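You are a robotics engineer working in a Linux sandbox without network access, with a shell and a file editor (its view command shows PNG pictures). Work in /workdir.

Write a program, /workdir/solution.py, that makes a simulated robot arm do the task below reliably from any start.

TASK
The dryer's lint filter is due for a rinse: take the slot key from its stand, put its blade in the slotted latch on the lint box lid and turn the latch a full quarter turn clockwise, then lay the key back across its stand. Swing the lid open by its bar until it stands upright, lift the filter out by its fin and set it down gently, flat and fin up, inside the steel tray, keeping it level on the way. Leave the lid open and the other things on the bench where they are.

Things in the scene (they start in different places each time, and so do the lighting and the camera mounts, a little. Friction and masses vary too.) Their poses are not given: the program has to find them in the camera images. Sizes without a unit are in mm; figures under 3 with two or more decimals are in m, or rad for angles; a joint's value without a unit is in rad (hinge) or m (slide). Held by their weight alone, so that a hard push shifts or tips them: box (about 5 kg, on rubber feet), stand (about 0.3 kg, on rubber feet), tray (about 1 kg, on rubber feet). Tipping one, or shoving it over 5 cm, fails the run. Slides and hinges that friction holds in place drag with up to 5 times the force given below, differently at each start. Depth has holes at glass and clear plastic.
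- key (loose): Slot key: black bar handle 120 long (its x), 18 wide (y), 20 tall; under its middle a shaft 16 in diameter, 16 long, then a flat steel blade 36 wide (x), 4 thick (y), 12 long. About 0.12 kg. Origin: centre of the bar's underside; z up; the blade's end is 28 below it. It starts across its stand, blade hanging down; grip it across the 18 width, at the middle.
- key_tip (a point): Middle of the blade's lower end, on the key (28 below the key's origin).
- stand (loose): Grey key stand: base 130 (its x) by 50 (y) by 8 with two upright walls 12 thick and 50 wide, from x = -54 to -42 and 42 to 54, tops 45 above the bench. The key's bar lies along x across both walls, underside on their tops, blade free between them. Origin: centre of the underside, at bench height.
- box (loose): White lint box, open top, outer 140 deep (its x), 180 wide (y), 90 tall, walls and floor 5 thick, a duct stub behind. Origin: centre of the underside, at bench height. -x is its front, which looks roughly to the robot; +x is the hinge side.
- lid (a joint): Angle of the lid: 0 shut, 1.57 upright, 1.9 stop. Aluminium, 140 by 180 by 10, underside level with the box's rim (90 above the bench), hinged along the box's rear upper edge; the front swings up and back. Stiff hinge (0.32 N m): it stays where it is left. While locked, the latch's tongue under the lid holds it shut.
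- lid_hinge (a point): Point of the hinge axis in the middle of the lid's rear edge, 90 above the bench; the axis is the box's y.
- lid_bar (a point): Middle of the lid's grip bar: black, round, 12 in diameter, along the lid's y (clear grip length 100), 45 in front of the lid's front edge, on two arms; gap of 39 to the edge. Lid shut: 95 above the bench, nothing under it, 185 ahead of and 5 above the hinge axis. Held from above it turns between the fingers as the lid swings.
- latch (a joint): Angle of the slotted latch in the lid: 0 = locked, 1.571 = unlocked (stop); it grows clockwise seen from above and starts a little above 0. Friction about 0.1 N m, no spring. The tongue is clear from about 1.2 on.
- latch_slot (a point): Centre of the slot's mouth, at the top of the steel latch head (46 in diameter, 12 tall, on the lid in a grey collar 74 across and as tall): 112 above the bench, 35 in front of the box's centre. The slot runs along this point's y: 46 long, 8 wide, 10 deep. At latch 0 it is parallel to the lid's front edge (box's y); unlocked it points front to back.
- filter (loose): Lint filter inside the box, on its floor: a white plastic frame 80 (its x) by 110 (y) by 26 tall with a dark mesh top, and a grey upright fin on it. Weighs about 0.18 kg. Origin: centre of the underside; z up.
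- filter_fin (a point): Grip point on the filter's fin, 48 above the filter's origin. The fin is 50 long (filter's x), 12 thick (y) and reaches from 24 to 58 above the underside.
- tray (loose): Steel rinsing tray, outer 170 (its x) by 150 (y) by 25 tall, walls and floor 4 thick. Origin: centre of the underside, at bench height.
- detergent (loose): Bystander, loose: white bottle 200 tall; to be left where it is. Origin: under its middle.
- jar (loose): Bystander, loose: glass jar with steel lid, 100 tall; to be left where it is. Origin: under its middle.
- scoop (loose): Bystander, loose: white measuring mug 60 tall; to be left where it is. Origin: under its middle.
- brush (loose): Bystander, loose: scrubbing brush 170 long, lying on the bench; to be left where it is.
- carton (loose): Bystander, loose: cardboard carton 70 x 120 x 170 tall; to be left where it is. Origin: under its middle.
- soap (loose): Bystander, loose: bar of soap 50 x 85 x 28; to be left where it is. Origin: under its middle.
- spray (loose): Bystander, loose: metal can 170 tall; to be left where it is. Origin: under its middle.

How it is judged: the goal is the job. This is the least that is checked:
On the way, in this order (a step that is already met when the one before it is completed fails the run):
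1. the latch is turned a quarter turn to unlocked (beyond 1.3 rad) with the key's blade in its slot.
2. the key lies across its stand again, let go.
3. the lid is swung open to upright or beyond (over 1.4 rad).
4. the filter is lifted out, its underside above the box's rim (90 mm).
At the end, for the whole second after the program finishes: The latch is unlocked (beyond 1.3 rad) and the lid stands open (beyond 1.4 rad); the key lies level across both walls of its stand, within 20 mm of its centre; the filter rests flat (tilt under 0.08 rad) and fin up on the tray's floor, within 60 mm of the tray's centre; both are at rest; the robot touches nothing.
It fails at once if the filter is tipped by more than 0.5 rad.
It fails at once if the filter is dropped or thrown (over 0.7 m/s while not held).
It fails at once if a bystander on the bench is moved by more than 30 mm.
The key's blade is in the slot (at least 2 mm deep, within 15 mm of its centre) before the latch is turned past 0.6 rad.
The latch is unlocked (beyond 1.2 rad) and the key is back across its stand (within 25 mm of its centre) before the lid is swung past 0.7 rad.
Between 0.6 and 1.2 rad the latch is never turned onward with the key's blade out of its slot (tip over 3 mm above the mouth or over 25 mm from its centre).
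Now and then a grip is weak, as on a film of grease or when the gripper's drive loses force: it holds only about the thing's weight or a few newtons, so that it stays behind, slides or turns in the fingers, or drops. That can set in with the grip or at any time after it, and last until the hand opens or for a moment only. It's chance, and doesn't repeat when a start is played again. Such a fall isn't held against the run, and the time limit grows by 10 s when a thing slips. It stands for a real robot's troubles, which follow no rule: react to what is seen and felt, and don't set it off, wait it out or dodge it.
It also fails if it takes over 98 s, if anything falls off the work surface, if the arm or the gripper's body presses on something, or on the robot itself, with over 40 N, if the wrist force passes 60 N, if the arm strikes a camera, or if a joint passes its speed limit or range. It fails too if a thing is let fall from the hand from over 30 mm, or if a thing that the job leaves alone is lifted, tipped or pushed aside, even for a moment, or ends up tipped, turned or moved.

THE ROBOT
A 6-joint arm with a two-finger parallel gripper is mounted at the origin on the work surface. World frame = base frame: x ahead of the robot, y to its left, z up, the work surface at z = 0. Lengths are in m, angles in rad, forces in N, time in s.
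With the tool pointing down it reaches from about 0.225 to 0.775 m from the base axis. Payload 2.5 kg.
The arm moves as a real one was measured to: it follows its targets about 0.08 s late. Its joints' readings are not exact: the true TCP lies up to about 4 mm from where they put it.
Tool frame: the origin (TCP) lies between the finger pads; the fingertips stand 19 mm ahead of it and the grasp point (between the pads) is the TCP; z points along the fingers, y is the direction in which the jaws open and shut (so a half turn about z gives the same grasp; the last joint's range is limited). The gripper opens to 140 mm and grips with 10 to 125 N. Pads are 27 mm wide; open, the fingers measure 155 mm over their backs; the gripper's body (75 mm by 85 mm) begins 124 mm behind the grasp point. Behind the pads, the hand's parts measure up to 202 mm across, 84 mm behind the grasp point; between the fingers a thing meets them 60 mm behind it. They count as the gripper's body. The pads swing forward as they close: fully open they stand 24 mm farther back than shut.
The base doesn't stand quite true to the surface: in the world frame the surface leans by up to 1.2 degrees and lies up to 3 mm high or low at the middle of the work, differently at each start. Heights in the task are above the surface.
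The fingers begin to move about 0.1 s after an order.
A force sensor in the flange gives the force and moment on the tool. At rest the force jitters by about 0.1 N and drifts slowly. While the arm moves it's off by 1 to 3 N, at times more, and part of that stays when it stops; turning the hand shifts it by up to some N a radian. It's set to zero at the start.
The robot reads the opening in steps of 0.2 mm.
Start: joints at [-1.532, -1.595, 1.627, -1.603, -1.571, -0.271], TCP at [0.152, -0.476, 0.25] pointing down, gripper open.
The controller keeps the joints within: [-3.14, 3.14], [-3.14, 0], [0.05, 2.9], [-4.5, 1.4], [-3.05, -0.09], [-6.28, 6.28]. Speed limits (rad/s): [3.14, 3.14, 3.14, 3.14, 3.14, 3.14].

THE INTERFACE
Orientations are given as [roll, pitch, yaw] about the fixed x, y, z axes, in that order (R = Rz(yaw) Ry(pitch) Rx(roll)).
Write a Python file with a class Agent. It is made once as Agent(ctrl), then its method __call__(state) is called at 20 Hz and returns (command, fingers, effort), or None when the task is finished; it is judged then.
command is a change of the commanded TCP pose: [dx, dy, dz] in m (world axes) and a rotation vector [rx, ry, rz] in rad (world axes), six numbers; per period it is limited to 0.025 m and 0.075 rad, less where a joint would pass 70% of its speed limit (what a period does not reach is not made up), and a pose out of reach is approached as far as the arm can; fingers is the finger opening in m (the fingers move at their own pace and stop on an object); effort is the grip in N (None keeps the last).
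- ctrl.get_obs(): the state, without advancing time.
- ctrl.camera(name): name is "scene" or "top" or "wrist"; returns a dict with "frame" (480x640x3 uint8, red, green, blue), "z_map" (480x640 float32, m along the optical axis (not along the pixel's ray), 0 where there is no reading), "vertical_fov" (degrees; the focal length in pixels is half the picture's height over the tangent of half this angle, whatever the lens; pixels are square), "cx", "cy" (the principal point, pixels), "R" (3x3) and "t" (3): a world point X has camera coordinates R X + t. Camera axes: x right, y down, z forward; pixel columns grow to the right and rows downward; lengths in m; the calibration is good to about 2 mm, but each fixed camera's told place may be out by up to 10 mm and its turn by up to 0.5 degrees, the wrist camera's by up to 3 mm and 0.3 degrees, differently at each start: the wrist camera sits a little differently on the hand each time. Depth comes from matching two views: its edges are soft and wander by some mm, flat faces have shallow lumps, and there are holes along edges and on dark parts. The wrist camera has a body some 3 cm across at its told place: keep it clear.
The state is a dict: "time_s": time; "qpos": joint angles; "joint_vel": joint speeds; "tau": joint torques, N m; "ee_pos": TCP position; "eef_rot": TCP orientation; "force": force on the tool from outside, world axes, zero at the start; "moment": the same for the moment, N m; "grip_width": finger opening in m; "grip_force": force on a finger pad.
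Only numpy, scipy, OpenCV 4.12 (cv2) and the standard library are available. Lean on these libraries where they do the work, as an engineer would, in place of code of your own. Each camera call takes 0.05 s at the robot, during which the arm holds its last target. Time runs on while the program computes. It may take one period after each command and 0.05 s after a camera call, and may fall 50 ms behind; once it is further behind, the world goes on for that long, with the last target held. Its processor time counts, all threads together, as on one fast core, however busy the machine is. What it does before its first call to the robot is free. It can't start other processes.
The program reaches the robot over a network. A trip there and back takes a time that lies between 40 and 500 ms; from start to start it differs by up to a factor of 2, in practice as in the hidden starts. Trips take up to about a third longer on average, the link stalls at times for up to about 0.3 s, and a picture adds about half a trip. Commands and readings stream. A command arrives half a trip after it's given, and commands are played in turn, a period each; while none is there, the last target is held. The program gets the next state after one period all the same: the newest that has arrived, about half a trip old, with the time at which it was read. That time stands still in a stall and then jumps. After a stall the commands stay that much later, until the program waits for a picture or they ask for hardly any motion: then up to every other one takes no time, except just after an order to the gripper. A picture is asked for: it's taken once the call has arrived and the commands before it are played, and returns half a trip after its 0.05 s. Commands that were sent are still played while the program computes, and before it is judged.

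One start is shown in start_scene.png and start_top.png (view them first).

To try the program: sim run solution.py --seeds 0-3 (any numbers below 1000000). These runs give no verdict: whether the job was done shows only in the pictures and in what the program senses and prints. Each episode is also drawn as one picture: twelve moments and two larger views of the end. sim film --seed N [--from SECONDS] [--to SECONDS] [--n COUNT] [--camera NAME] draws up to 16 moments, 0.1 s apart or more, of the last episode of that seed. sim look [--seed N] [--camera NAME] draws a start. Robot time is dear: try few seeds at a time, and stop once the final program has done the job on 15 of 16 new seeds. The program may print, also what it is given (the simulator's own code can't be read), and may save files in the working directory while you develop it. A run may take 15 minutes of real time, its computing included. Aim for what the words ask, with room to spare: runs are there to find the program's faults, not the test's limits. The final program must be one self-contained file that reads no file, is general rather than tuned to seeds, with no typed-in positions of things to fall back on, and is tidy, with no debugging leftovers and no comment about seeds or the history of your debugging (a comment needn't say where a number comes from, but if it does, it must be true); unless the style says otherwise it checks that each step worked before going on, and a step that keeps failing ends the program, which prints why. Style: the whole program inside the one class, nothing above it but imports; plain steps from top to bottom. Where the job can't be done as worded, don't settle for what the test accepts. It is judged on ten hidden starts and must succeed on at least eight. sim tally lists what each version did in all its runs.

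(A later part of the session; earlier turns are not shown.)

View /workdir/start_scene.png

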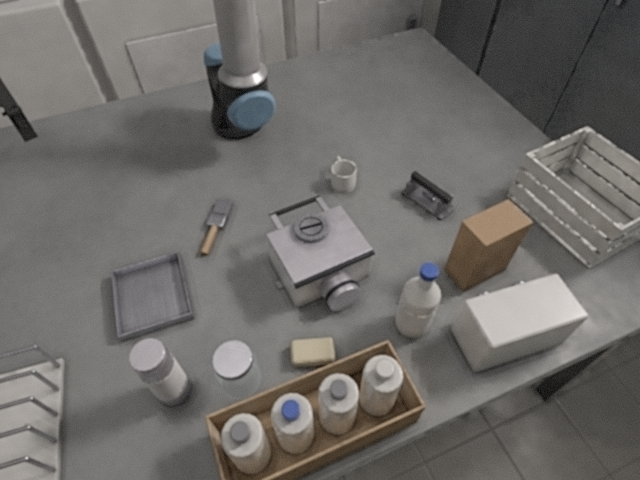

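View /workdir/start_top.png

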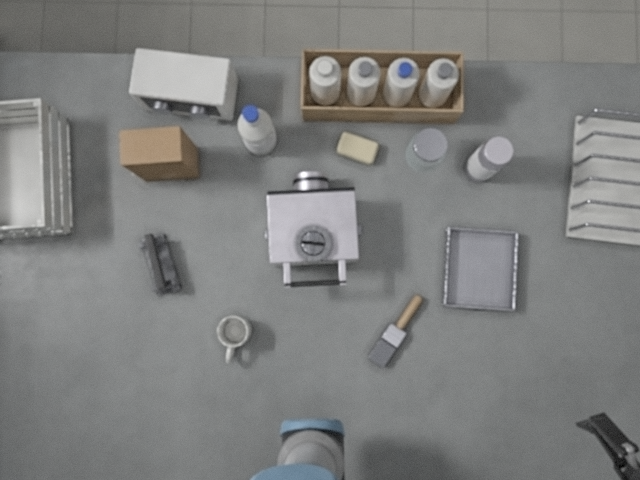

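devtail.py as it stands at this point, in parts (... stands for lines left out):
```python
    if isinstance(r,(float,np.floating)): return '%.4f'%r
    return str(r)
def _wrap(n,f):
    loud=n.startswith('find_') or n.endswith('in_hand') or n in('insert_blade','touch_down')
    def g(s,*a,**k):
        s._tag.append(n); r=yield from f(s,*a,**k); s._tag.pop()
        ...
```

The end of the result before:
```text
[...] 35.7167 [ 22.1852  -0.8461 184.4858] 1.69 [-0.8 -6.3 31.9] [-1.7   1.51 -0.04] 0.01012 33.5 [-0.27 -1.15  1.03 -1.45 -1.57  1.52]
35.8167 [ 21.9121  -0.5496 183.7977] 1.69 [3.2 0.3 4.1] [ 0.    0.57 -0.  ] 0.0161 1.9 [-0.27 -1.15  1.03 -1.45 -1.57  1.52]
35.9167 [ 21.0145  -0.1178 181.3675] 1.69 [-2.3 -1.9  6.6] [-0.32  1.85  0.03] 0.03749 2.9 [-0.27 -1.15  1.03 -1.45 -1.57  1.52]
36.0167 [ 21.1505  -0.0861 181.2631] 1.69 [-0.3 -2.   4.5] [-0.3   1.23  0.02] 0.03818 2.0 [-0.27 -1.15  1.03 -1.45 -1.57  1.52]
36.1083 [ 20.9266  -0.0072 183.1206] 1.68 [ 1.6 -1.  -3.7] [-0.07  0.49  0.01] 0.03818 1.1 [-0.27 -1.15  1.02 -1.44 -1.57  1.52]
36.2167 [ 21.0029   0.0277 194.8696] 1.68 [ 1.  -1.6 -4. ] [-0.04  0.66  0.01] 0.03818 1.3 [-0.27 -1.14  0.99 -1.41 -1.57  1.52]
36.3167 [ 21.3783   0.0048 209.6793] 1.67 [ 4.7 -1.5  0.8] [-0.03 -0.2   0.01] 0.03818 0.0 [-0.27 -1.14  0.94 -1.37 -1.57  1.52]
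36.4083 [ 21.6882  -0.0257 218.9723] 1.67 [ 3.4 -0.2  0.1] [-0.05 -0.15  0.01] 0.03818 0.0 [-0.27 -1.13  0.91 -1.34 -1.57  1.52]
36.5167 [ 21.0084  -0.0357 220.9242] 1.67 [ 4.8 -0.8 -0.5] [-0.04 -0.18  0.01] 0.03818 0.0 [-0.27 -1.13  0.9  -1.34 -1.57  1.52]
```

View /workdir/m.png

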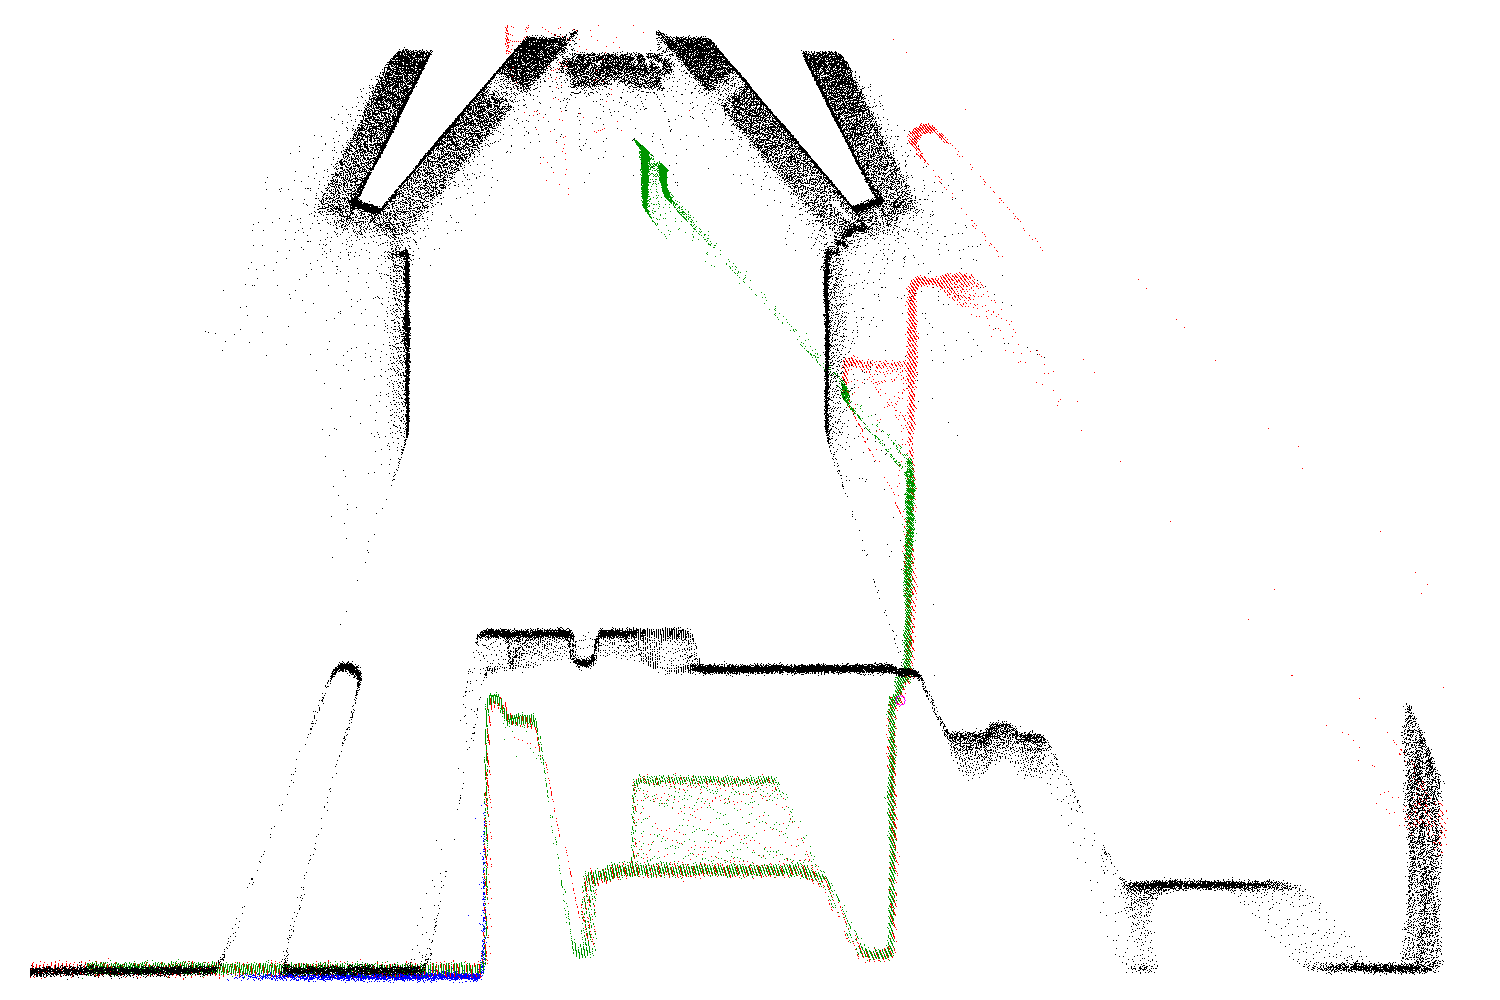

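View /workdir/pics/part_0_0.png

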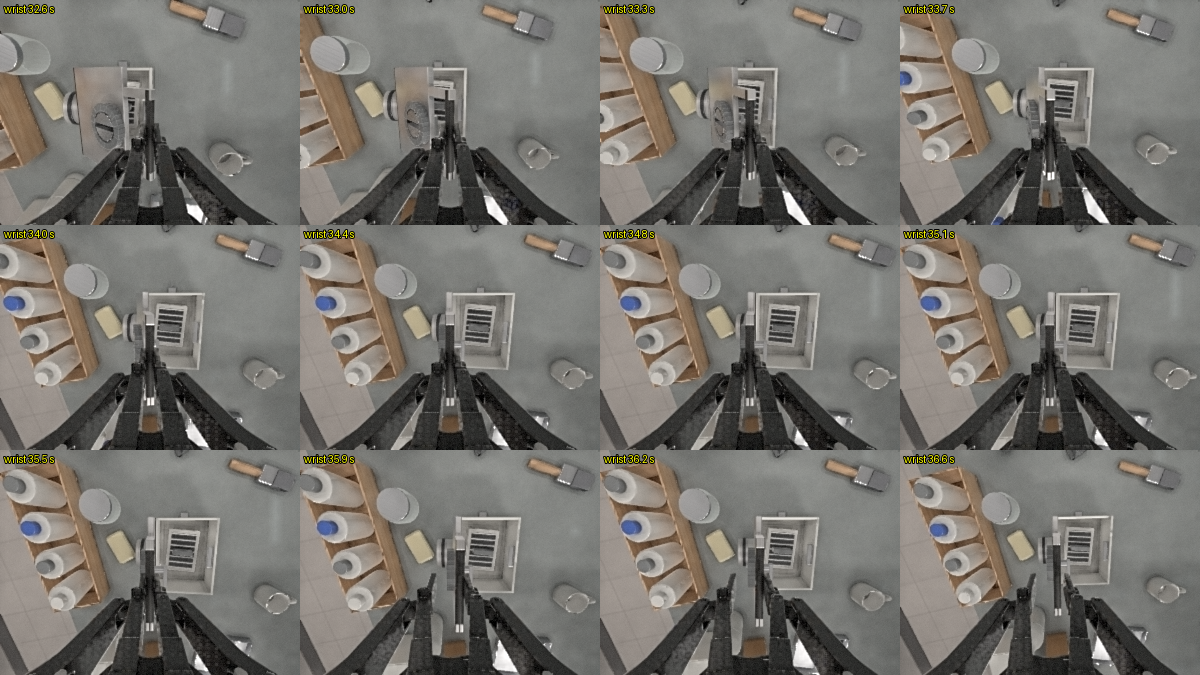

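```bash
cd /workdir; sim film --seed 0 --from 33.0 --to 36.6 --n 4 --camera scene; sim film --seed 0 --from 31.0 --to 34.0 --n 4 --camera wrist; python3 -c "
import cv2,glob,os,numpy as np
f=sorted(glob.glob('pics/part*'),key=os.path.getmtime)[-2:];I=[cv2.imread(x) for x in f];print([i.shape for i in I]);cv2.imwrite('m.png',cv2.resize(np.vstack(I),None,fx=1.6,fy=1.6,interpolation=2))"
```

View /workdir/m.png

```text
picture: /workdir/pics/part_1_0.png
picture: /workdir/pics/part_2_0.png
[(900, 1200, 3), (900, 1200, 3)]
```

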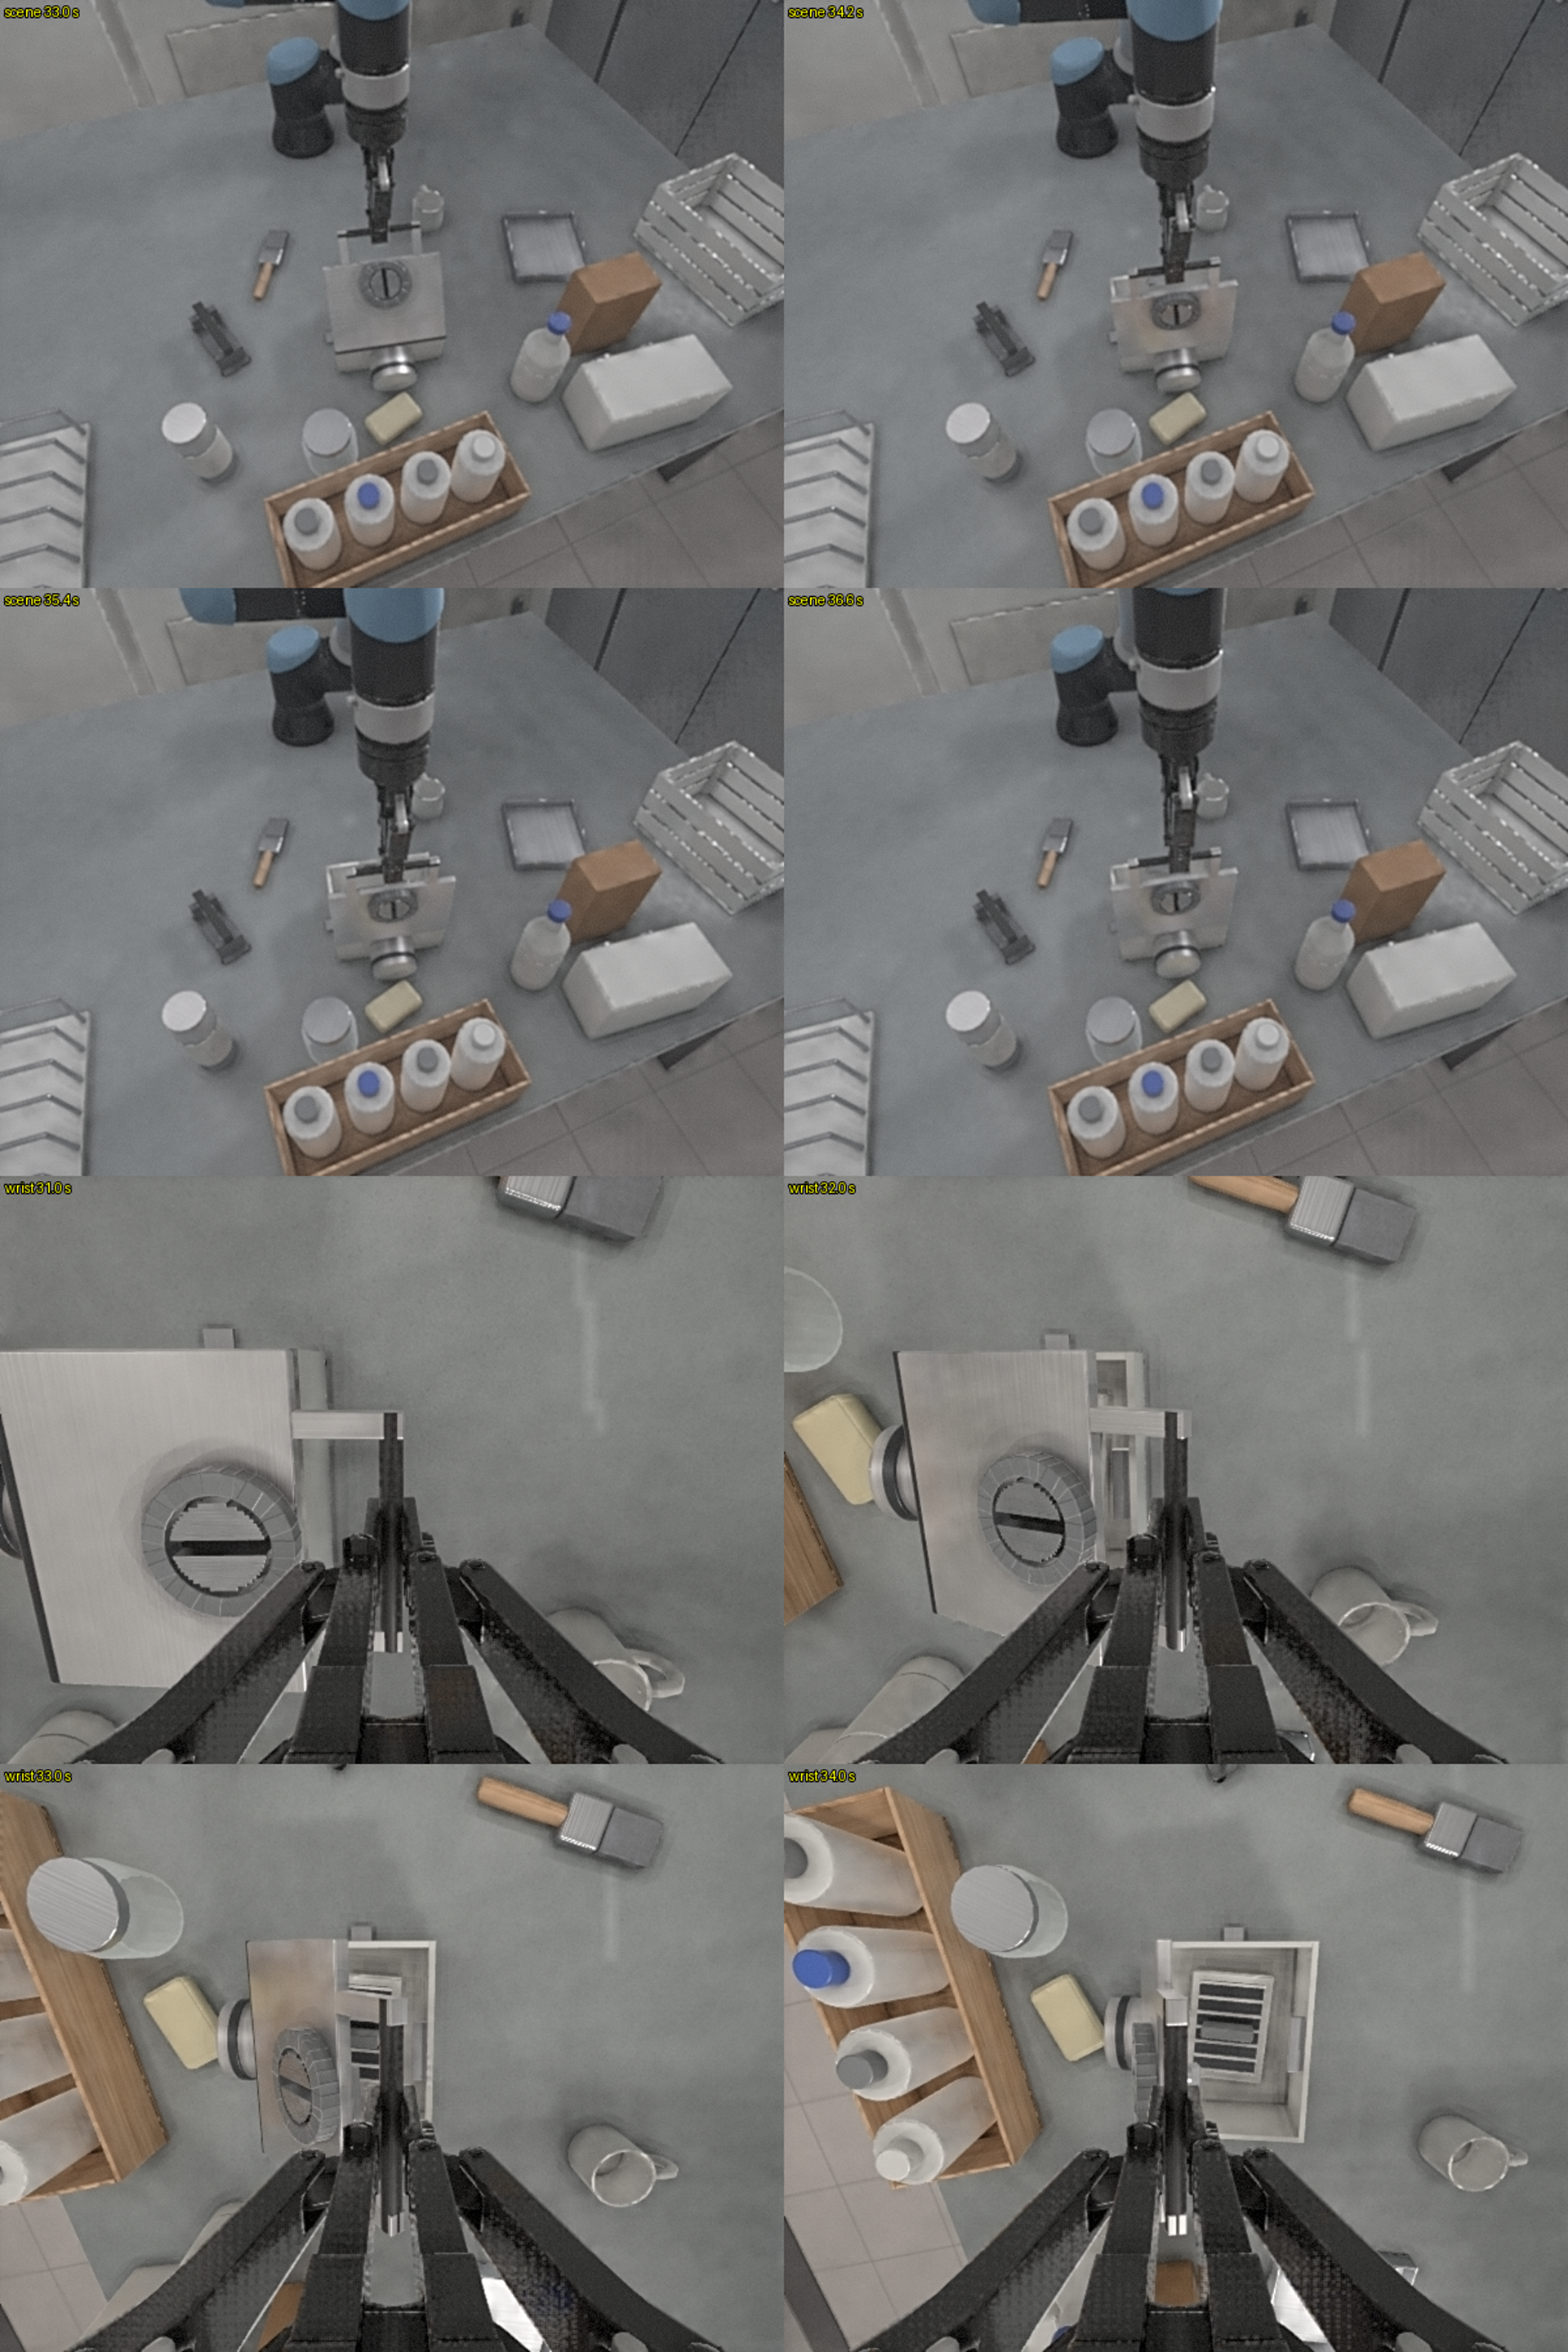

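```bash
cd /workdir; cp solution.py v1.py; python3 - <<'E'
old=open('v1.py').read()
vision=old[old.index("    # ------------------------------------------------------------------ vision"):old.index("    def find_bar(")]
fit=old[old.index("    @staticmethod\n    def nearest"):old.index("    # ------------------------------------------------------------------ vision")]
head='''from types import SimpleNamespace

import cv2
import numpy as np
from scipy.spatial.transform import Rotation


class Agent:
    """Unlocks the lint box with the slot key, opens it and puts the filter in the tray.

    The steps are generators that yield one command per period. Units are m, rad, N and s.
    The hand's pose is a position, a yaw about the bench's normal and a pitch about the jaw axis.
    """

    PERIOD = 0.05
    TRIES = 5
    OPEN = 0.14           # widest finger opening
    TRAVEL = 0.18         # TCP height that takes the key or the filter over the box
    LID_OPEN = 1.64       # just past upright, which leaves the hand room over the box
    KEY_ROLL = 0.98       # turned this far about its bar, a key drops onto its next face

    class Retry(Exception):
        """A step went wrong in a way that another try may put right."""

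    def __init__(self, ctrl):
        self.ctrl = ctrl
        self.fingers, self.effort = self.OPEN, 40.0
        self.mount_error = np.zeros(3)
        # The parts that are gripped: size of the top face, TCP depth below it, grip force.
        self.key = SimpleNamespace(name="key", length=0.12, width=0.018, sink=0.012, effort=60)
        self.fin = SimpleNamespace(name="filter", length=0.05, width=0.012, sink=0.007, effort=60)
        self.load = None
        self.steps = self.job()

    def __call__(self, state):
        self.state = state
        try:
            return next(self.steps, None)
        except RuntimeError as reason:
            print(f"Stopped: {reason}")
            return None

    # ------------------------------------------------------------------ the job

    def job(self):
        self.pos = np.array(self.state["ee_pos"])
        self.rot = Rotation.from_euler("xyz", self.state["eef_rot"])
        self.yaw, self.pitch = self.state["eef_rot"][2], 0.0
        self.survey_bench()
        yield from self.attempt(self.measure_box)
        yield from self.attempt(self.measure_tray)
        yield from self.attempt(self.unlock_latch)
        yield from self.attempt(self.return_key)
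        yield from self.attempt(self.open_lid)
        yield from self.attempt(self.move_filter)
        print("Done.")

    def attempt(self, step):
        for _ in range(self.TRIES):
            try:
                return (yield from step())
            except self.Retry as reason:
                trouble = f"{step.__name__}: {reason}"
                print(f"{self.state['time_s']:.1f} s, {trouble}")
        raise RuntimeError(f"{trouble} ({self.TRIES} tries)")

    def survey_bench(self):
        """Find the box, the stand and the tray roughly, by their shapes from above."""
        view = self.look("top")
        self.set_level(view.plane)
        centre, self.box_yaw = self.match_shape(view, 0.2, 1.0, [
            (-135, 90, 110, 0), (-121, -109, 60, 80), (-70, 70, 90, 100), (-65, -5, 30, 112)])
        self.latch = centre + self.offset(self.box_yaw, -0.035, 0, 0.112)
        self.stand, self.stand_yaw = self.match_shape(view, 0.15, np.pi / 2, [
            (-85, 85, 45, 0), (-54, 54, 25, 35), (-42, 42, 25, 8), (-60, 60, 9, 62)])
        self.tray, self.tray_yaw = self.match_shape(view, 0.06, np.pi / 2, [
            (-100, 100, 90, 0), (-87, 87, 77, 12), (-79, 79, 69, 4)])
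        self.key.top, self.key.yaw = self.stand + 0.065 * self.up, self.stand_yaw

    def measure_box(self):
        """See the latch with the hand at both ends of the quarter turn.

        The two sightings differ by the wrist camera's mounting error, which is solved for.
        """
        sightings = []
        for turn in (np.pi / 2, np.pi):
            yield from self.travel(self.latch + 0.055 * self.up, self.box_yaw - turn)
            view = yield from self.look_close()
            centre, slot_yaw = self.find_latch(view)
            sightings.append((centre, slot_yaw, self.find_lid_yaw(view, centre), view.plane,
                              self.rot.as_matrix()[:, :2]))
        centres, slot_yaws, lid_yaws, planes, hands = map(np.array, zip(*sightings))
        error = np.linalg.lstsq(hands[0] - hands[1], centres[1] - centres[0], rcond=None)[0]
        if np.linalg.norm(error) > 0.01 or np.ptp(slot_yaws) > 0.1:
            raise self.Retry("the two sightings of the latch disagree")
        self.mount_error[:2] = error
        self.set_level(planes.mean(axis=0))
        self.latch = centres.mean(axis=0) + hands.mean(axis=0) @ error
        self.box_yaw, self.slot_yaw = lid_yaws.mean(), slot_yaws.mean()
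        self.hinge, self.lid_angle = self.latch + self.offset(self.box_yaw, 0.105, 0, -0.022), 0.0
        self.fin.top, self.fin.yaw = self.from_hinge(-0.07, -0.027), self.box_yaw

    def measure_tray(self):
        yield from self.travel(self.at_height(self.tray, self.TRAVEL), self.yaw)
        view = yield from self.look_close()
        rim = self.find_outline(view, self.tray, self.tray_yaw, (0.17, 0.15, 0.025))
        if rim is None:
            raise self.Retry("the tray's rim is not to be seen")
        self.tray, self.tray_yaw = rim

    def unlock_latch(self):
        yield from self.take_key()
        if self.slot_yaw is None:
            yield from self.read_slot()
        if self.latch_angle() < 1.48:
            yield from self.insert_blade()
            yield from self.turn_key()
            yield from self.lift(self.key)
            yield from self.read_slot()
        if self.latch_angle() < 1.48:
            yield from self.lay_key()
            raise self.Retry(f"the latch stands at only {self.latch_angle():.2f} rad")

    def return_key(self):
        yield from self.take_key()
        yield from self.lay_key()
        bar = yield from self.locate_key()
        x, y, z = self.frame(self.stand_yaw).inv().apply(bar.top - self.stand)
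        if abs(x) > 0.01 or abs(y) > 0.012 or abs(z - 0.065) > 0.005 or bar.shaft_yaw is not None:
            raise self.Retry("the key does not lie properly across its stand")

    def open_lid(self):
        yaw = self.box_yaw - np.pi / 2
        self.fingers = 0.04
        yield from self.travel(self.lid_grip(self.lid_angle) + 0.045 * self.up, yaw)
        yield from self.reach(self.lid_grip(self.lid_angle), yaw, 0.0, 0.04)
        unloaded = self.state["force"]
        yield from self.close(30)
        yield from self.swing_lid(unloaded)
        yield from self.release()
        yield from self.move(self.pos + 0.045 * self.up)
        self.fingers = 0.1
        yield from self.travel(self.from_hinge(-0.07, 0.23), self.facing(self.box_yaw))
        self.lid_angle = self.find_lid_angle((yield from self.look_close()))
        if self.lid_angle < 1.53:
            raise self.Retry(f"the lid stands at only {self.lid_angle:.2f} rad")

    def move_filter(self):
        fin, _ = yield from self.locate(self.fin, 0.1)
        yield from self.pick(self.fin, fin)
        grip = yield from self.lift(self.fin)
        level = -grip.pitch
        if np.linalg.norm((self.pos - self.from_hinge(-0.07, 0))[:2]) < 0.06:
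            # Rise midway between the catch on the front rim and the rear wall, then leave the lid.
            yield from self.move(self.at_height(self.from_hinge(-0.064, 0), self.height(self.pos)),
                                 self.facing(self.box_yaw), level)
            yield from self.move(self.at_height(self.pos, self.TRAVEL), speed=0.25)
            yield from self.move(self.at_height(self.from_hinge(-0.12, 0), self.TRAVEL))
        yaw = self.facing(self.nearest(self.tray_yaw, self.yaw, np.pi / 2))
        yield from self.set_down(self.fin, self.tray + 0.062 * self.up, yaw, level)
        fin, _ = yield from self.locate(self.fin, 0.1)
        x, y, z = self.frame(self.tray_yaw).inv().apply(fin.top - self.tray)
        if np.hypot(x, y) > 0.04 or abs(z - 0.062) > 0.005 or abs(fin.slope) > 0.1:
            raise self.Retry("the filter does not lie flat in the tray")

    # ------------------------------------------------------------------ key and latch

    def take_key(self):
        if self.load is self.key:
            return
        bar = yield from self.locate_key()
        for _ in range(self.TRIES):
            if bar.shaft_yaw is None:
                yield from self.pick(self.key, bar)
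                yield from self.lift(self.key)
                return
            yield from self.right_key(bar)
            bar = yield from self.locate_key()
        raise RuntimeError("the fallen key cannot be brought blade down")

    def locate_key(self):
        bar, view = yield from self.locate(self.key, self.OPEN)
        bar.shaft_yaw = self.find_shaft(view, bar)
        if np.linalg.norm((bar.top - self.stand)[:2]) < 0.05:
            walls = self.find_outline(view, self.stand, self.stand_yaw, (0.108, 0.05, 0.045))
            self.stand, self.stand_yaw = walls or (self.stand, self.stand_yaw)
        return bar

    def right_key(self, bar):
        """Take a fallen key by the ends of its bar and roll it onto the stand, shaft downward."""
        yaw = self.nearest(bar.shaft_yaw + np.pi, -np.pi / 2, 2 * np.pi)
        yield from self.reach(bar.top - 0.011 * self.up, yaw, 0.0, self.OPEN)
        yield from self.close(40)
        self.load = self.key
        # The hand leans toward the robot's side of the stand, with its camera uppermost.
        outward = np.sign(self.offset(self.stand_yaw, 0, 1, 0) @ self.stand)
        yaw = self.nearest(self.stand_yaw + outward * np.pi / 2, np.clip(yaw, -2, 0), 2 * np.pi)
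        yield from self.travel(self.stand + 0.13 * self.up, yaw)
        yield from self.move(self.stand + 0.08 * self.up, pitch=self.KEY_ROLL)
        yield from self.move(self.stand + 0.064 * self.up)
        self.key.top, self.key.yaw = self.stand + 0.065 * self.up, self.stand_yaw
        yield from self.touch_down(0.012)
        yield from self.release()
        yield from self.move(self.pos + 0.06 * self.up)

    def insert_blade(self):
        """Lower the blade into the slot, trying a little to each side if it lands on the head."""
        yield from self.travel(self.latch + 0.068 * self.up, self.slot_yaw)
        for aside in (0, 0.002, -0.002):
            mouth = self.latch + self.offset(self.slot_yaw, 0, aside, 0)
            yield from self.poise(self.key, mouth + 0.048 * self.up)
            yield from self.touch_down(0.012)
            grip = yield from self.see_grip(self.key)
            tip = self.pos + self.rot.apply(grip.top) - 0.048 * self.up
            if (mouth - tip) @ self.up > 0.005:
                self.latch = mouth
                return
            yield from self.move(self.pos + 0.015 * self.up)
        yield from self.read_slot()
        yield from self.lay_key()
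        raise self.Retry("the blade does not enter the slot")

    def turn_key(self):
        """Turn clockwise about the latch's axis until its stop is felt, then free the blade."""
        arm, start = self.pos - self.latch, self.yaw
        width = self.state["grip_width"]
        to_stop = np.pi / 2 - self.latch_angle()
        play = 0.115  # how far the blade turns in the slot before it drives the latch
        self.slot_yaw = None

        def pose(angle):
            return self.latch + Rotation.from_rotvec(-angle * self.up).apply(arm), start - angle

        def gives_way():
            return abs(self.state["grip_width"] - width) > 0.004

        for share in self.ramp(1 + to_stop):
            yield from self.send(*pose(share * (to_stop + play / 2)))
            if gives_way():
                break
        drag = self.state["moment"] @ self.up
        for _ in range(24):
            if gives_way() or self.state["moment"] @ self.up > drag + 0.2:
                break
            yield from self.send(*pose(start - self.yaw + 0.007))
        twisted = gives_way()
        yield from self.move(*pose(np.clip(start - self.yaw - play, 0, to_stop)))
        if twisted:
            yield from self.release()
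            raise self.Retry("the key twisted in the fingers")

    def read_slot(self):
        """Hold the key aside and see which way the slot points."""
        yield from self.travel(self.latch + self.offset(self.yaw, 0, -0.055, 0.08), self.yaw)
        view = yield from self.look_close()
        self.check_load()
        _, self.slot_yaw = self.find_latch(view)

    def latch_angle(self):
        return self.box_yaw - np.pi / 2 - self.slot_yaw

    # ------------------------------------------------------------------ lid

    def lid_grip(self, angle):
        """Where the TCP holds the lid's bar: a little below it, so that it sits deep in the pads."""
        cos, sin = np.cos(angle), np.sin(angle)
        return self.from_hinge(0.005 * sin - 0.185 * cos, 0.005 * cos + 0.185 * sin - 0.003)

    def swing_lid(self, unloaded):
        """Follow the bar's arc, yielding to every force across it so as not to rock the box."""
        sweep = self.LID_OPEN - self.lid_angle
        give, read_at = np.zeros(3), None
        for share in self.ramp(1 + 2.6 * sweep):
            if not self.gripping():
                break
            angle = self.lid_angle + share * sweep
            if self.state["time_s"] != read_at:
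                read_at = self.state["time_s"]
                along = self.offset(self.box_yaw, np.sin(angle), 0, np.cos(angle))
                force = self.state["force"] - unloaded
                give = np.clip(give + 2e-5 * (force - (force @ along) * along), -0.012, 0.012)
            yield from self.send(self.lid_grip(angle) + give)
        yield from self.settle()

    # ------------------------------------------------------------------ picking and placing

    def locate(self, thing, opening):
        """Look for a thing where it was last, then around there, until it is seen from close by."""
        spots = [self.at_height(thing.top, 0.32) + self.offset(0, back, 0, 0) for back in (0, -0.12)]
        above = thing.top + 0.06 * self.up
        for _ in range(self.TRIES):
            yield from self.travel(above, self.facing(thing.yaw))
            yield from self.spread(opening)
            view = yield from self.look_close()
            bar = self.find_bar(view, thing)
            if bar is not None:
                thing.top, thing.yaw = bar.top, bar.yaw
                above = thing.top + 0.06 * self.up
                if np.linalg.norm(above - self.pos) < 0.045:
                    return bar, view
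            elif spots:
                above = spots.pop(0)
            else:
                break
        raise RuntimeError(f"the {thing.name} is not to be seen in a pose that can be gripped")

    def pick(self, thing, bar):
        yaw = self.facing(bar.yaw)
        pitch = np.arctan(bar.slope) * np.cos(yaw - bar.yaw) if abs(bar.slope) > 0.08 else 0.0
        yield from self.reach(bar.top + self.hand(yaw, pitch).apply([0, 0, thing.sink]),
                              yaw, pitch, 0.045)
        yield from self.close(thing.effort)
        self.load = thing

    def lift(self, thing):
        """Raise the held thing a little and see that it came along; if not, put it back."""
        yield from self.move(self.pos + 0.012 * self.up, speed=0.06)
        grip = yield from self.see_grip(thing)
        slid = grip.top[2] + thing.sink
        if slid > 0.007 or abs(grip.pitch) > 0.2 or self.state["grip_force"] < 0.5 * self.effort:
            yield from self.touch_down(0.012)
            yield from self.release()
            raise self.Retry(f"the {thing.name} slips in the fingers")
        grip.pitch += self.pitch * 0
        return grip

    def lay_key(self):
        yield from self.set_down(self.key, self.stand + 0.065 * self.up, self.facing(self.stand_yaw))

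    def set_down(self, thing, top, yaw, pitch=0.0):
        """Carry the held thing to where its top is to be, and let go once it rests."""
        yield from self.travel(top + 0.035 * self.up, yaw, pitch)
        yield from self.poise(thing, top)
        yield from self.touch_down(0.009)
        yield from self.release()

    def poise(self, thing, top):
        """Hold a thing level and 4 mm above its place, however it now sits in the fingers."""
        grip = yield from self.see_grip(thing)
        seat = top - self.hand(self.yaw, -grip.pitch).apply(grip.top)
        yield from self.move(seat + 0.004 * self.up, pitch=-grip.pitch, speed=0.1)

    def see_grip(self, thing):
        """Middle of the held thing's top in the tool frame, and its pitch in the fingers."""
        view = yield from self.look_close()
        self.check_load()
        x, y, z = view.tool[view.valid].T
        top = (abs(y) < 0.003) & (x > -0.018) & (x < thing.length / 2 + 0.02) & (abs(z) < 0.026)
        if top.sum() < 100:
            raise RuntimeError(f"the {thing.name} is felt but not seen between the fingers")
        x, z = x[top], z[top]
        inner = x < thing.length / 2 - 0.006
        (slope, height), _ = self.fit_flat(x[inner, None], z[inner])
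        end = np.percentile(x[abs(slope * x + height - z) < 0.003], 99.5)
        middle = end - (thing.length / 2 - 0.001) / np.hypot(1, slope)
        return SimpleNamespace(top=np.array([middle, 0, height + slope * middle]),
                               pitch=-np.arctan(slope))

    # ------------------------------------------------------------------ fingers

    def reach(self, point, yaw, pitch, opening):
        """Come down on a grip point with the fingers open."""
        self.fingers = opening
        yield from self.move(self.at_height(point, self.height(self.pos)), yaw, pitch)
        yield from self.spread(opening)
        yield from self.move(point, speed=0.15)
        yield from self.settle()

    def spread(self, opening):
        self.fingers = opening
        yield from self.wait_for(lambda: abs(self.state["grip_width"] - opening) < 0.004, 1.5)

    def close(self, effort):
        self.fingers, self.effort = 0.0, effort
        yield from self.wait_for(lambda: self.state["grip_force"] > 0.7 * effort, 1.2)
        yield from self.settle()

    def release(self):
        self.load = None
        yield from self.spread(min(self.state["grip_width"] + 0.028, self.OPEN))

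    def gripping(self):
        return self.state["grip_width"] > 0.006

    def check_load(self):
        if self.load is not None and not self.gripping():
            name, self.load = self.load.name, None
            raise self.Retry(f"the {name} slipped out of the fingers")

    # ------------------------------------------------------------------ motion

    def send(self, pos, yaw=None, pitch=None):
        """Command a pose for one period, keeping track of where the held thing is."""
        self.yaw = self.yaw if yaw is None else yaw
        self.pitch = self.pitch if pitch is None else pitch
        rot = self.hand(self.yaw, self.pitch)
        command = np.r_[pos - self.pos, (rot * self.rot.inv()).as_rotvec()]
        self.pos, self.rot = pos, rot
        yield command, self.fingers, self.effort
        if self.load is not None and self.gripping():
            self.load.top = self.state["ee_pos"] + self.load.sink * self.up
            self.load.yaw = self.yaw

    def ramp(self, seconds):
        """Shares from 0 to 1, one per period, that start and end smoothly."""
        count = int(seconds / self.PERIOD) + 1
        return 0.5 - 0.5 * np.cos(np.pi * np.arange(1, count + 1) / count)

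    def move(self, pos, yaw=None, pitch=None, speed=0.35):
        start = np.r_[self.pos, self.yaw, self.pitch]
        change = np.r_[pos, self.yaw if yaw is None else yaw,
                       self.pitch if pitch is None else pitch] - start
        length, angle = np.linalg.norm(change[:3]), np.hypot(change[3], 1.5 * change[4])
        for share in self.ramp(np.pi / 2 * max(length / speed, np.sqrt(length / 0.7),
                                               angle / 1.35, np.sqrt(angle / 3))):
            pose = start + share * change
            yield from self.send(pose[:3], pose[3], pose[4])
        self.check_load()

    def travel(self, pos, yaw, pitch=0.0):
        """Go up, across and down; a short way across needs no more height than its ends."""
        height = max(self.height(self.pos), self.height(pos))
        if np.linalg.norm((pos - self.pos)[:2]) > 0.04:
            height = max(height, self.TRAVEL)
        yield from self.move(self.at_height(self.pos, height))
        yield from self.move(self.at_height(pos, height), yaw, pitch)
        yield from self.move(pos)

    def touch_down(self, depth):
        """Creep down by at most this depth and stop on contact."""
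        yield from self.settle()
        start, unloaded = self.pos, self.state["force"]
        for way in np.arange(0, depth + 0.0015, 0.00035):
            yield from self.send(start - min(way, depth) * self.up)
            if (self.state["force"] - unloaded) @ self.up > 4.5:
                yield from self.send(self.at_height(start, self.height(self.state["ee_pos"])))
                return

    def wait_for(self, condition, seconds):
        for _ in range(round(seconds / self.PERIOD)):
            yield from self.send(self.pos)
            if condition():
                return

    def settle(self):
        yield from self.wait_for(lambda: np.linalg.norm(self.state["ee_pos"] - self.pos) < 0.001
                                 and np.abs(self.state["joint_vel"]).max() < 0.015, 1.2)

    # ------------------------------------------------------------------ geometry

    def set_level(self, plane):
        """Take the bench to be z = a x + b y + c."""
        self.plane = plane
        self.lean = Rotation.from_rotvec([plane[1], -plane[0], 0])
        self.up = self.lean.apply([0, 0, 1])

    def height(self, point):
        return point[2] - point[:2] @ self.plane[:2] - self.plane[2]

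    def at_height(self, point, height):
        return point + (height - self.height(point)) * self.up

    def frame(self, yaw):
        return self.lean * Rotation.from_rotvec([0, 0, yaw])

    def offset(self, yaw, x, y, z):
        return self.frame(yaw).apply([x, y, z])

    def from_hinge(self, x, z):
        return self.hinge + self.offset(self.box_yaw, x, 0, z)

    def hand(self, yaw, pitch):
        return self.lean * Rotation.from_euler("ZXY", [yaw, np.pi, pitch])

    def facing(self, yaw):
        """The hand's yaw along a line that keeps its camera on the robot's side."""
        return self.nearest(yaw, -np.pi, np.pi)

'''
tail='''    def find_outline(self, view, centre, yaw, size):
        """Place and yaw of walls with this outer length, width and height near a guess, or None."""
        length, width, height = size
        band = view.valid & (view.height > height - 0.011) & (view.height < height + 0.004)
        points = view.world[self.without_specks(band, 3)]
        x, y, _ = self.frame(yaw).inv().apply(points - centre).T
        points = points[(abs(x) < length / 2 + 0.03) & (abs(y) < width / 2 + 0.03)]
        if len(points) < 100:
            return None
        place, sides, degrees = cv2.minAreaRect(points[:, :2] * 1000)
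        if not np.allclose(np.sort(sides) / 1000, (width, length), atol=0.012):
            return None
        place = np.array(place) / 1000
        top = np.r_[place, view.plane @ np.r_[place, 1] + height]
        return top - height * self.up, self.nearest(np.radians(degrees), yaw, np.pi / 2)

    def find_bar(self, view, thing):
        """The raised patch that is most like the thing's bar or fin, or None."""
        hand = cv2.dilate(np.uint8(view.valid & (view.tool[..., 2] < 0.025)), np.ones((9, 9)))
        heights = np.where(hand, -1, view.height)
        best, least = None, np.inf
        for level in np.arange(0.011, 0.165, 0.004):
            _, labels, patches, _ = cv2.connectedComponentsWithStats(np.uint8(heights > level))
            for label in np.flatnonzero((patches[:, 4] > 150) & (patches[:, 4] < 7000)):
                left, top, columns, rows, _ = patches[label]
                window = np.s_[top:top + rows, left:left + columns]
                points = view.world[window][(labels[window] == label) & view.valid[window]]
                if abs(max(cv2.minAreaRect(points[:, :2].copy())[1]) - thing.length) > 0.02:
                    continue
                bar = self.fit_bar(points.astype(float))
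                misfit = np.abs([bar.length - thing.length, bar.width - thing.width])
                cost = misfit.sum() + 0.05 * np.linalg.norm(bar.top - thing.top)
                if misfit.max() < 0.008 and cost < least:
                    best, least = bar, cost
        return best

    def fit_bar(self, points):
        """Middle, yaw, slope and size of a patch's top face, whose edges depth rounds off."""
        middle = points.mean(axis=0)
        x, _, z = self.frame(self.long_axis(points)).inv().apply(points - middle).T
        _, flat = self.fit_flat(x[:, None], z)
        outer = points[flat & (abs(x) > 0.17 * np.ptp(x))]  # leaves out a fallen key's shaft
        yaw = self.long_axis(outer)
        x, y, z = self.frame(yaw).inv().apply(outer - middle).T
        slope, height = np.polyfit(x, z, 1)
        ends, sides = np.percentile(x, [0.5, 99.5]), np.percentile(y, [3, 97])
        top = middle + self.offset(yaw, ends.mean(), sides.mean(), height + slope * ends.mean())
        return SimpleNamespace(top=top, yaw=yaw, slope=slope, width=np.ptp(sides) + 0.0025,
                               length=np.ptp(ends) * np.hypot(1, slope) + 0.0025)

    def find_shaft(self, view, bar):
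        """Yaw toward which a fallen key has to be rolled; None if its blade hangs down."""
        x, y, z = self.frame(bar.yaw).inv().apply(view.world[view.valid] - bar.top).T
        middle = (abs(x) < 0.008) & (abs(y) < 0.025) & (z > -0.008) & (z < 0.032)
        beside = y[middle & (abs(y) > 0.016)]
        if len(beside) > 40:
            return bar.yaw + np.sign(np.median(beside)) * np.pi / 2
        if (middle & (z > 0.01)).sum() > 40:
            return bar.yaw - np.pi / 2
        return None

    def find_lid_angle(self, view):
        """The lid's angle, from where its bar is seen on the circle about the hinge."""
        points = view.world[view.valid & (view.tool[..., 2] > 0.022)]
        x, y, z = self.frame(self.box_yaw).inv().apply(points - self.hinge).T
        radius, angle = np.hypot(x, z), np.arctan2(z, -x) - np.arctan2(0.005, 0.185)
        bar = (abs(y) < 0.03) & (abs(radius - 0.187) < 0.01) & (angle > -0.1) & (angle < 2)
        if bar.sum() < 50:
            raise RuntimeError("the lid's bar is not to be seen")
        return max(np.median(angle[bar]), 0.0)
'''
vision=vision.replace('raise RuntimeError("the latch is not to be seen")','raise self.Retry("the latch is not to be seen")')
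open('solution.py','w').write((head+fit+vision+tail).replace("        grip.pitch += self.pitch * 0\n",""))
d=open('devtail.py').read().replace("n.endswith('in_hand') or n in('insert_blade','touch_down')","n=='see_grip'").replace("'repeat'","'attempt'")
open('devtail.py','w').write(d)
E
cat > off.py <<'E'
from u import *
from solution import Agent
def load(n):
    S,L,V=pickle.load(open(f'data/r_{n}.pkl','rb'))
    class C:
        def camera(s,n): return s.c
    a=Agent(C()); a.__dict__.update({k:v for k,v in V.items() if k not in('key','fin','load')})
    def view(i):
        a.ctrl.c=S[i];a.state=S[i]['st'];a.mount_error=S[i].get('me',np.zeros(3));a.pos=a.state['ee_pos'];return a.look(S[i].get('name','wrist'))
    return a,S,L,view
def run(g):
    try:
        while 1: next(g)
    except StopIteration as e: return e.value
E
python3 -c "
from off import *
import time
a,S,L,view=load(7014);a.yaw=a.pitch=0
a.key.top=a.stand;a.fin.top=a.hinge
for i in (3,8):
    t=time.time();v=view(i);print(time.time()-t);b=a.find_bar(v,a.key);print(time.time()-t,b,a.find_shaft(v,b),a.find_outline(v,a.stand,a.stand_yaw,(.108,.05,.045)))
for i in (4,5,7): view(i);print(run(a.see_grip(a.key)))
for i in (11,12): view(i);print(run(a.see_grip(a.fin)))
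for i in (10,13): print(a.find_bar(view(i),a.fin))
print(a.find_lid_angle(view(9)))
S.append(pickle.load(open('data/e_7014.pkl','rb'))[0][4]);print(a.tray,a.find_outline(view(-1),a.tray,a.tray_yaw,(.17,.15,.025)))
"
```

```text
0.010368824005126953
0.052457571029663086 namespace(top=array([ 0.4955, -0.304 ,  0.0636]), yaw=np.float64(0.3066517037000227), slope=np.float64(-0.0021076543529443886), width=np.float64(0.017420476598276433), length=np.float64(0.11985468913032536)) None (array([ 0.5018, -0.304 , -0.0017]), np.float64(0.2788433524595475))
0.00819849967956543
0.05858659744262695 namespace(top=array([ 0.4995, -0.3055,  0.0635]), yaw=np.float64(0.2783983237568933), slope=np.float64(-0.0010574288031049356), width=np.float64(0.0175147228480413), length=np.float64(0.1198675540684729)) None (array([ 0.5031, -0.304 , -0.0017]), np.float64(0.2741774609402152))
namespace(top=array([-0.0006,  0.    , -0.0119]), pitch=np.float64(0.0014686948368904215))
namespace(top=array([-0.0003,  0.    , -0.0108]), pitch=np.float64(0.0057592713303515845))
namespace(top=array([-0.0011,  0.    , -0.0074]), pitch=np.float64(0.0130092522012886))
namespace(top=array([ 0.001 ,  0.    , -0.0102]), pitch=np.float64(0.002488326340481822))
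namespace(top=array([ 0.0006,  0.    , -0.0103]), pitch=np.float64(0.005100736580333573))
namespace(top=array([ 0.5863, -0.0312,  0.0643]), yaw=np.float64(-0.29355700829211157), slope=np.float64(-0.0004713917534879418), width=np.float64(0.011692439980339484), length=np.float64(0.05090997015479003))
namespace(top=array([0.5322, 0.3587, 0.0679]), yaw=np.float64(-0.37924585018889406), slope=np.float64(0.006056836244260643), width=np.float64(0.011424350629602583), length=np.float64(0.0509332296076557))
1.5680066973453661
[0.532  0.36   0.0092] (array([0.528 , 0.3484, 0.0059]), np.float64(-0.341869589659308))
```

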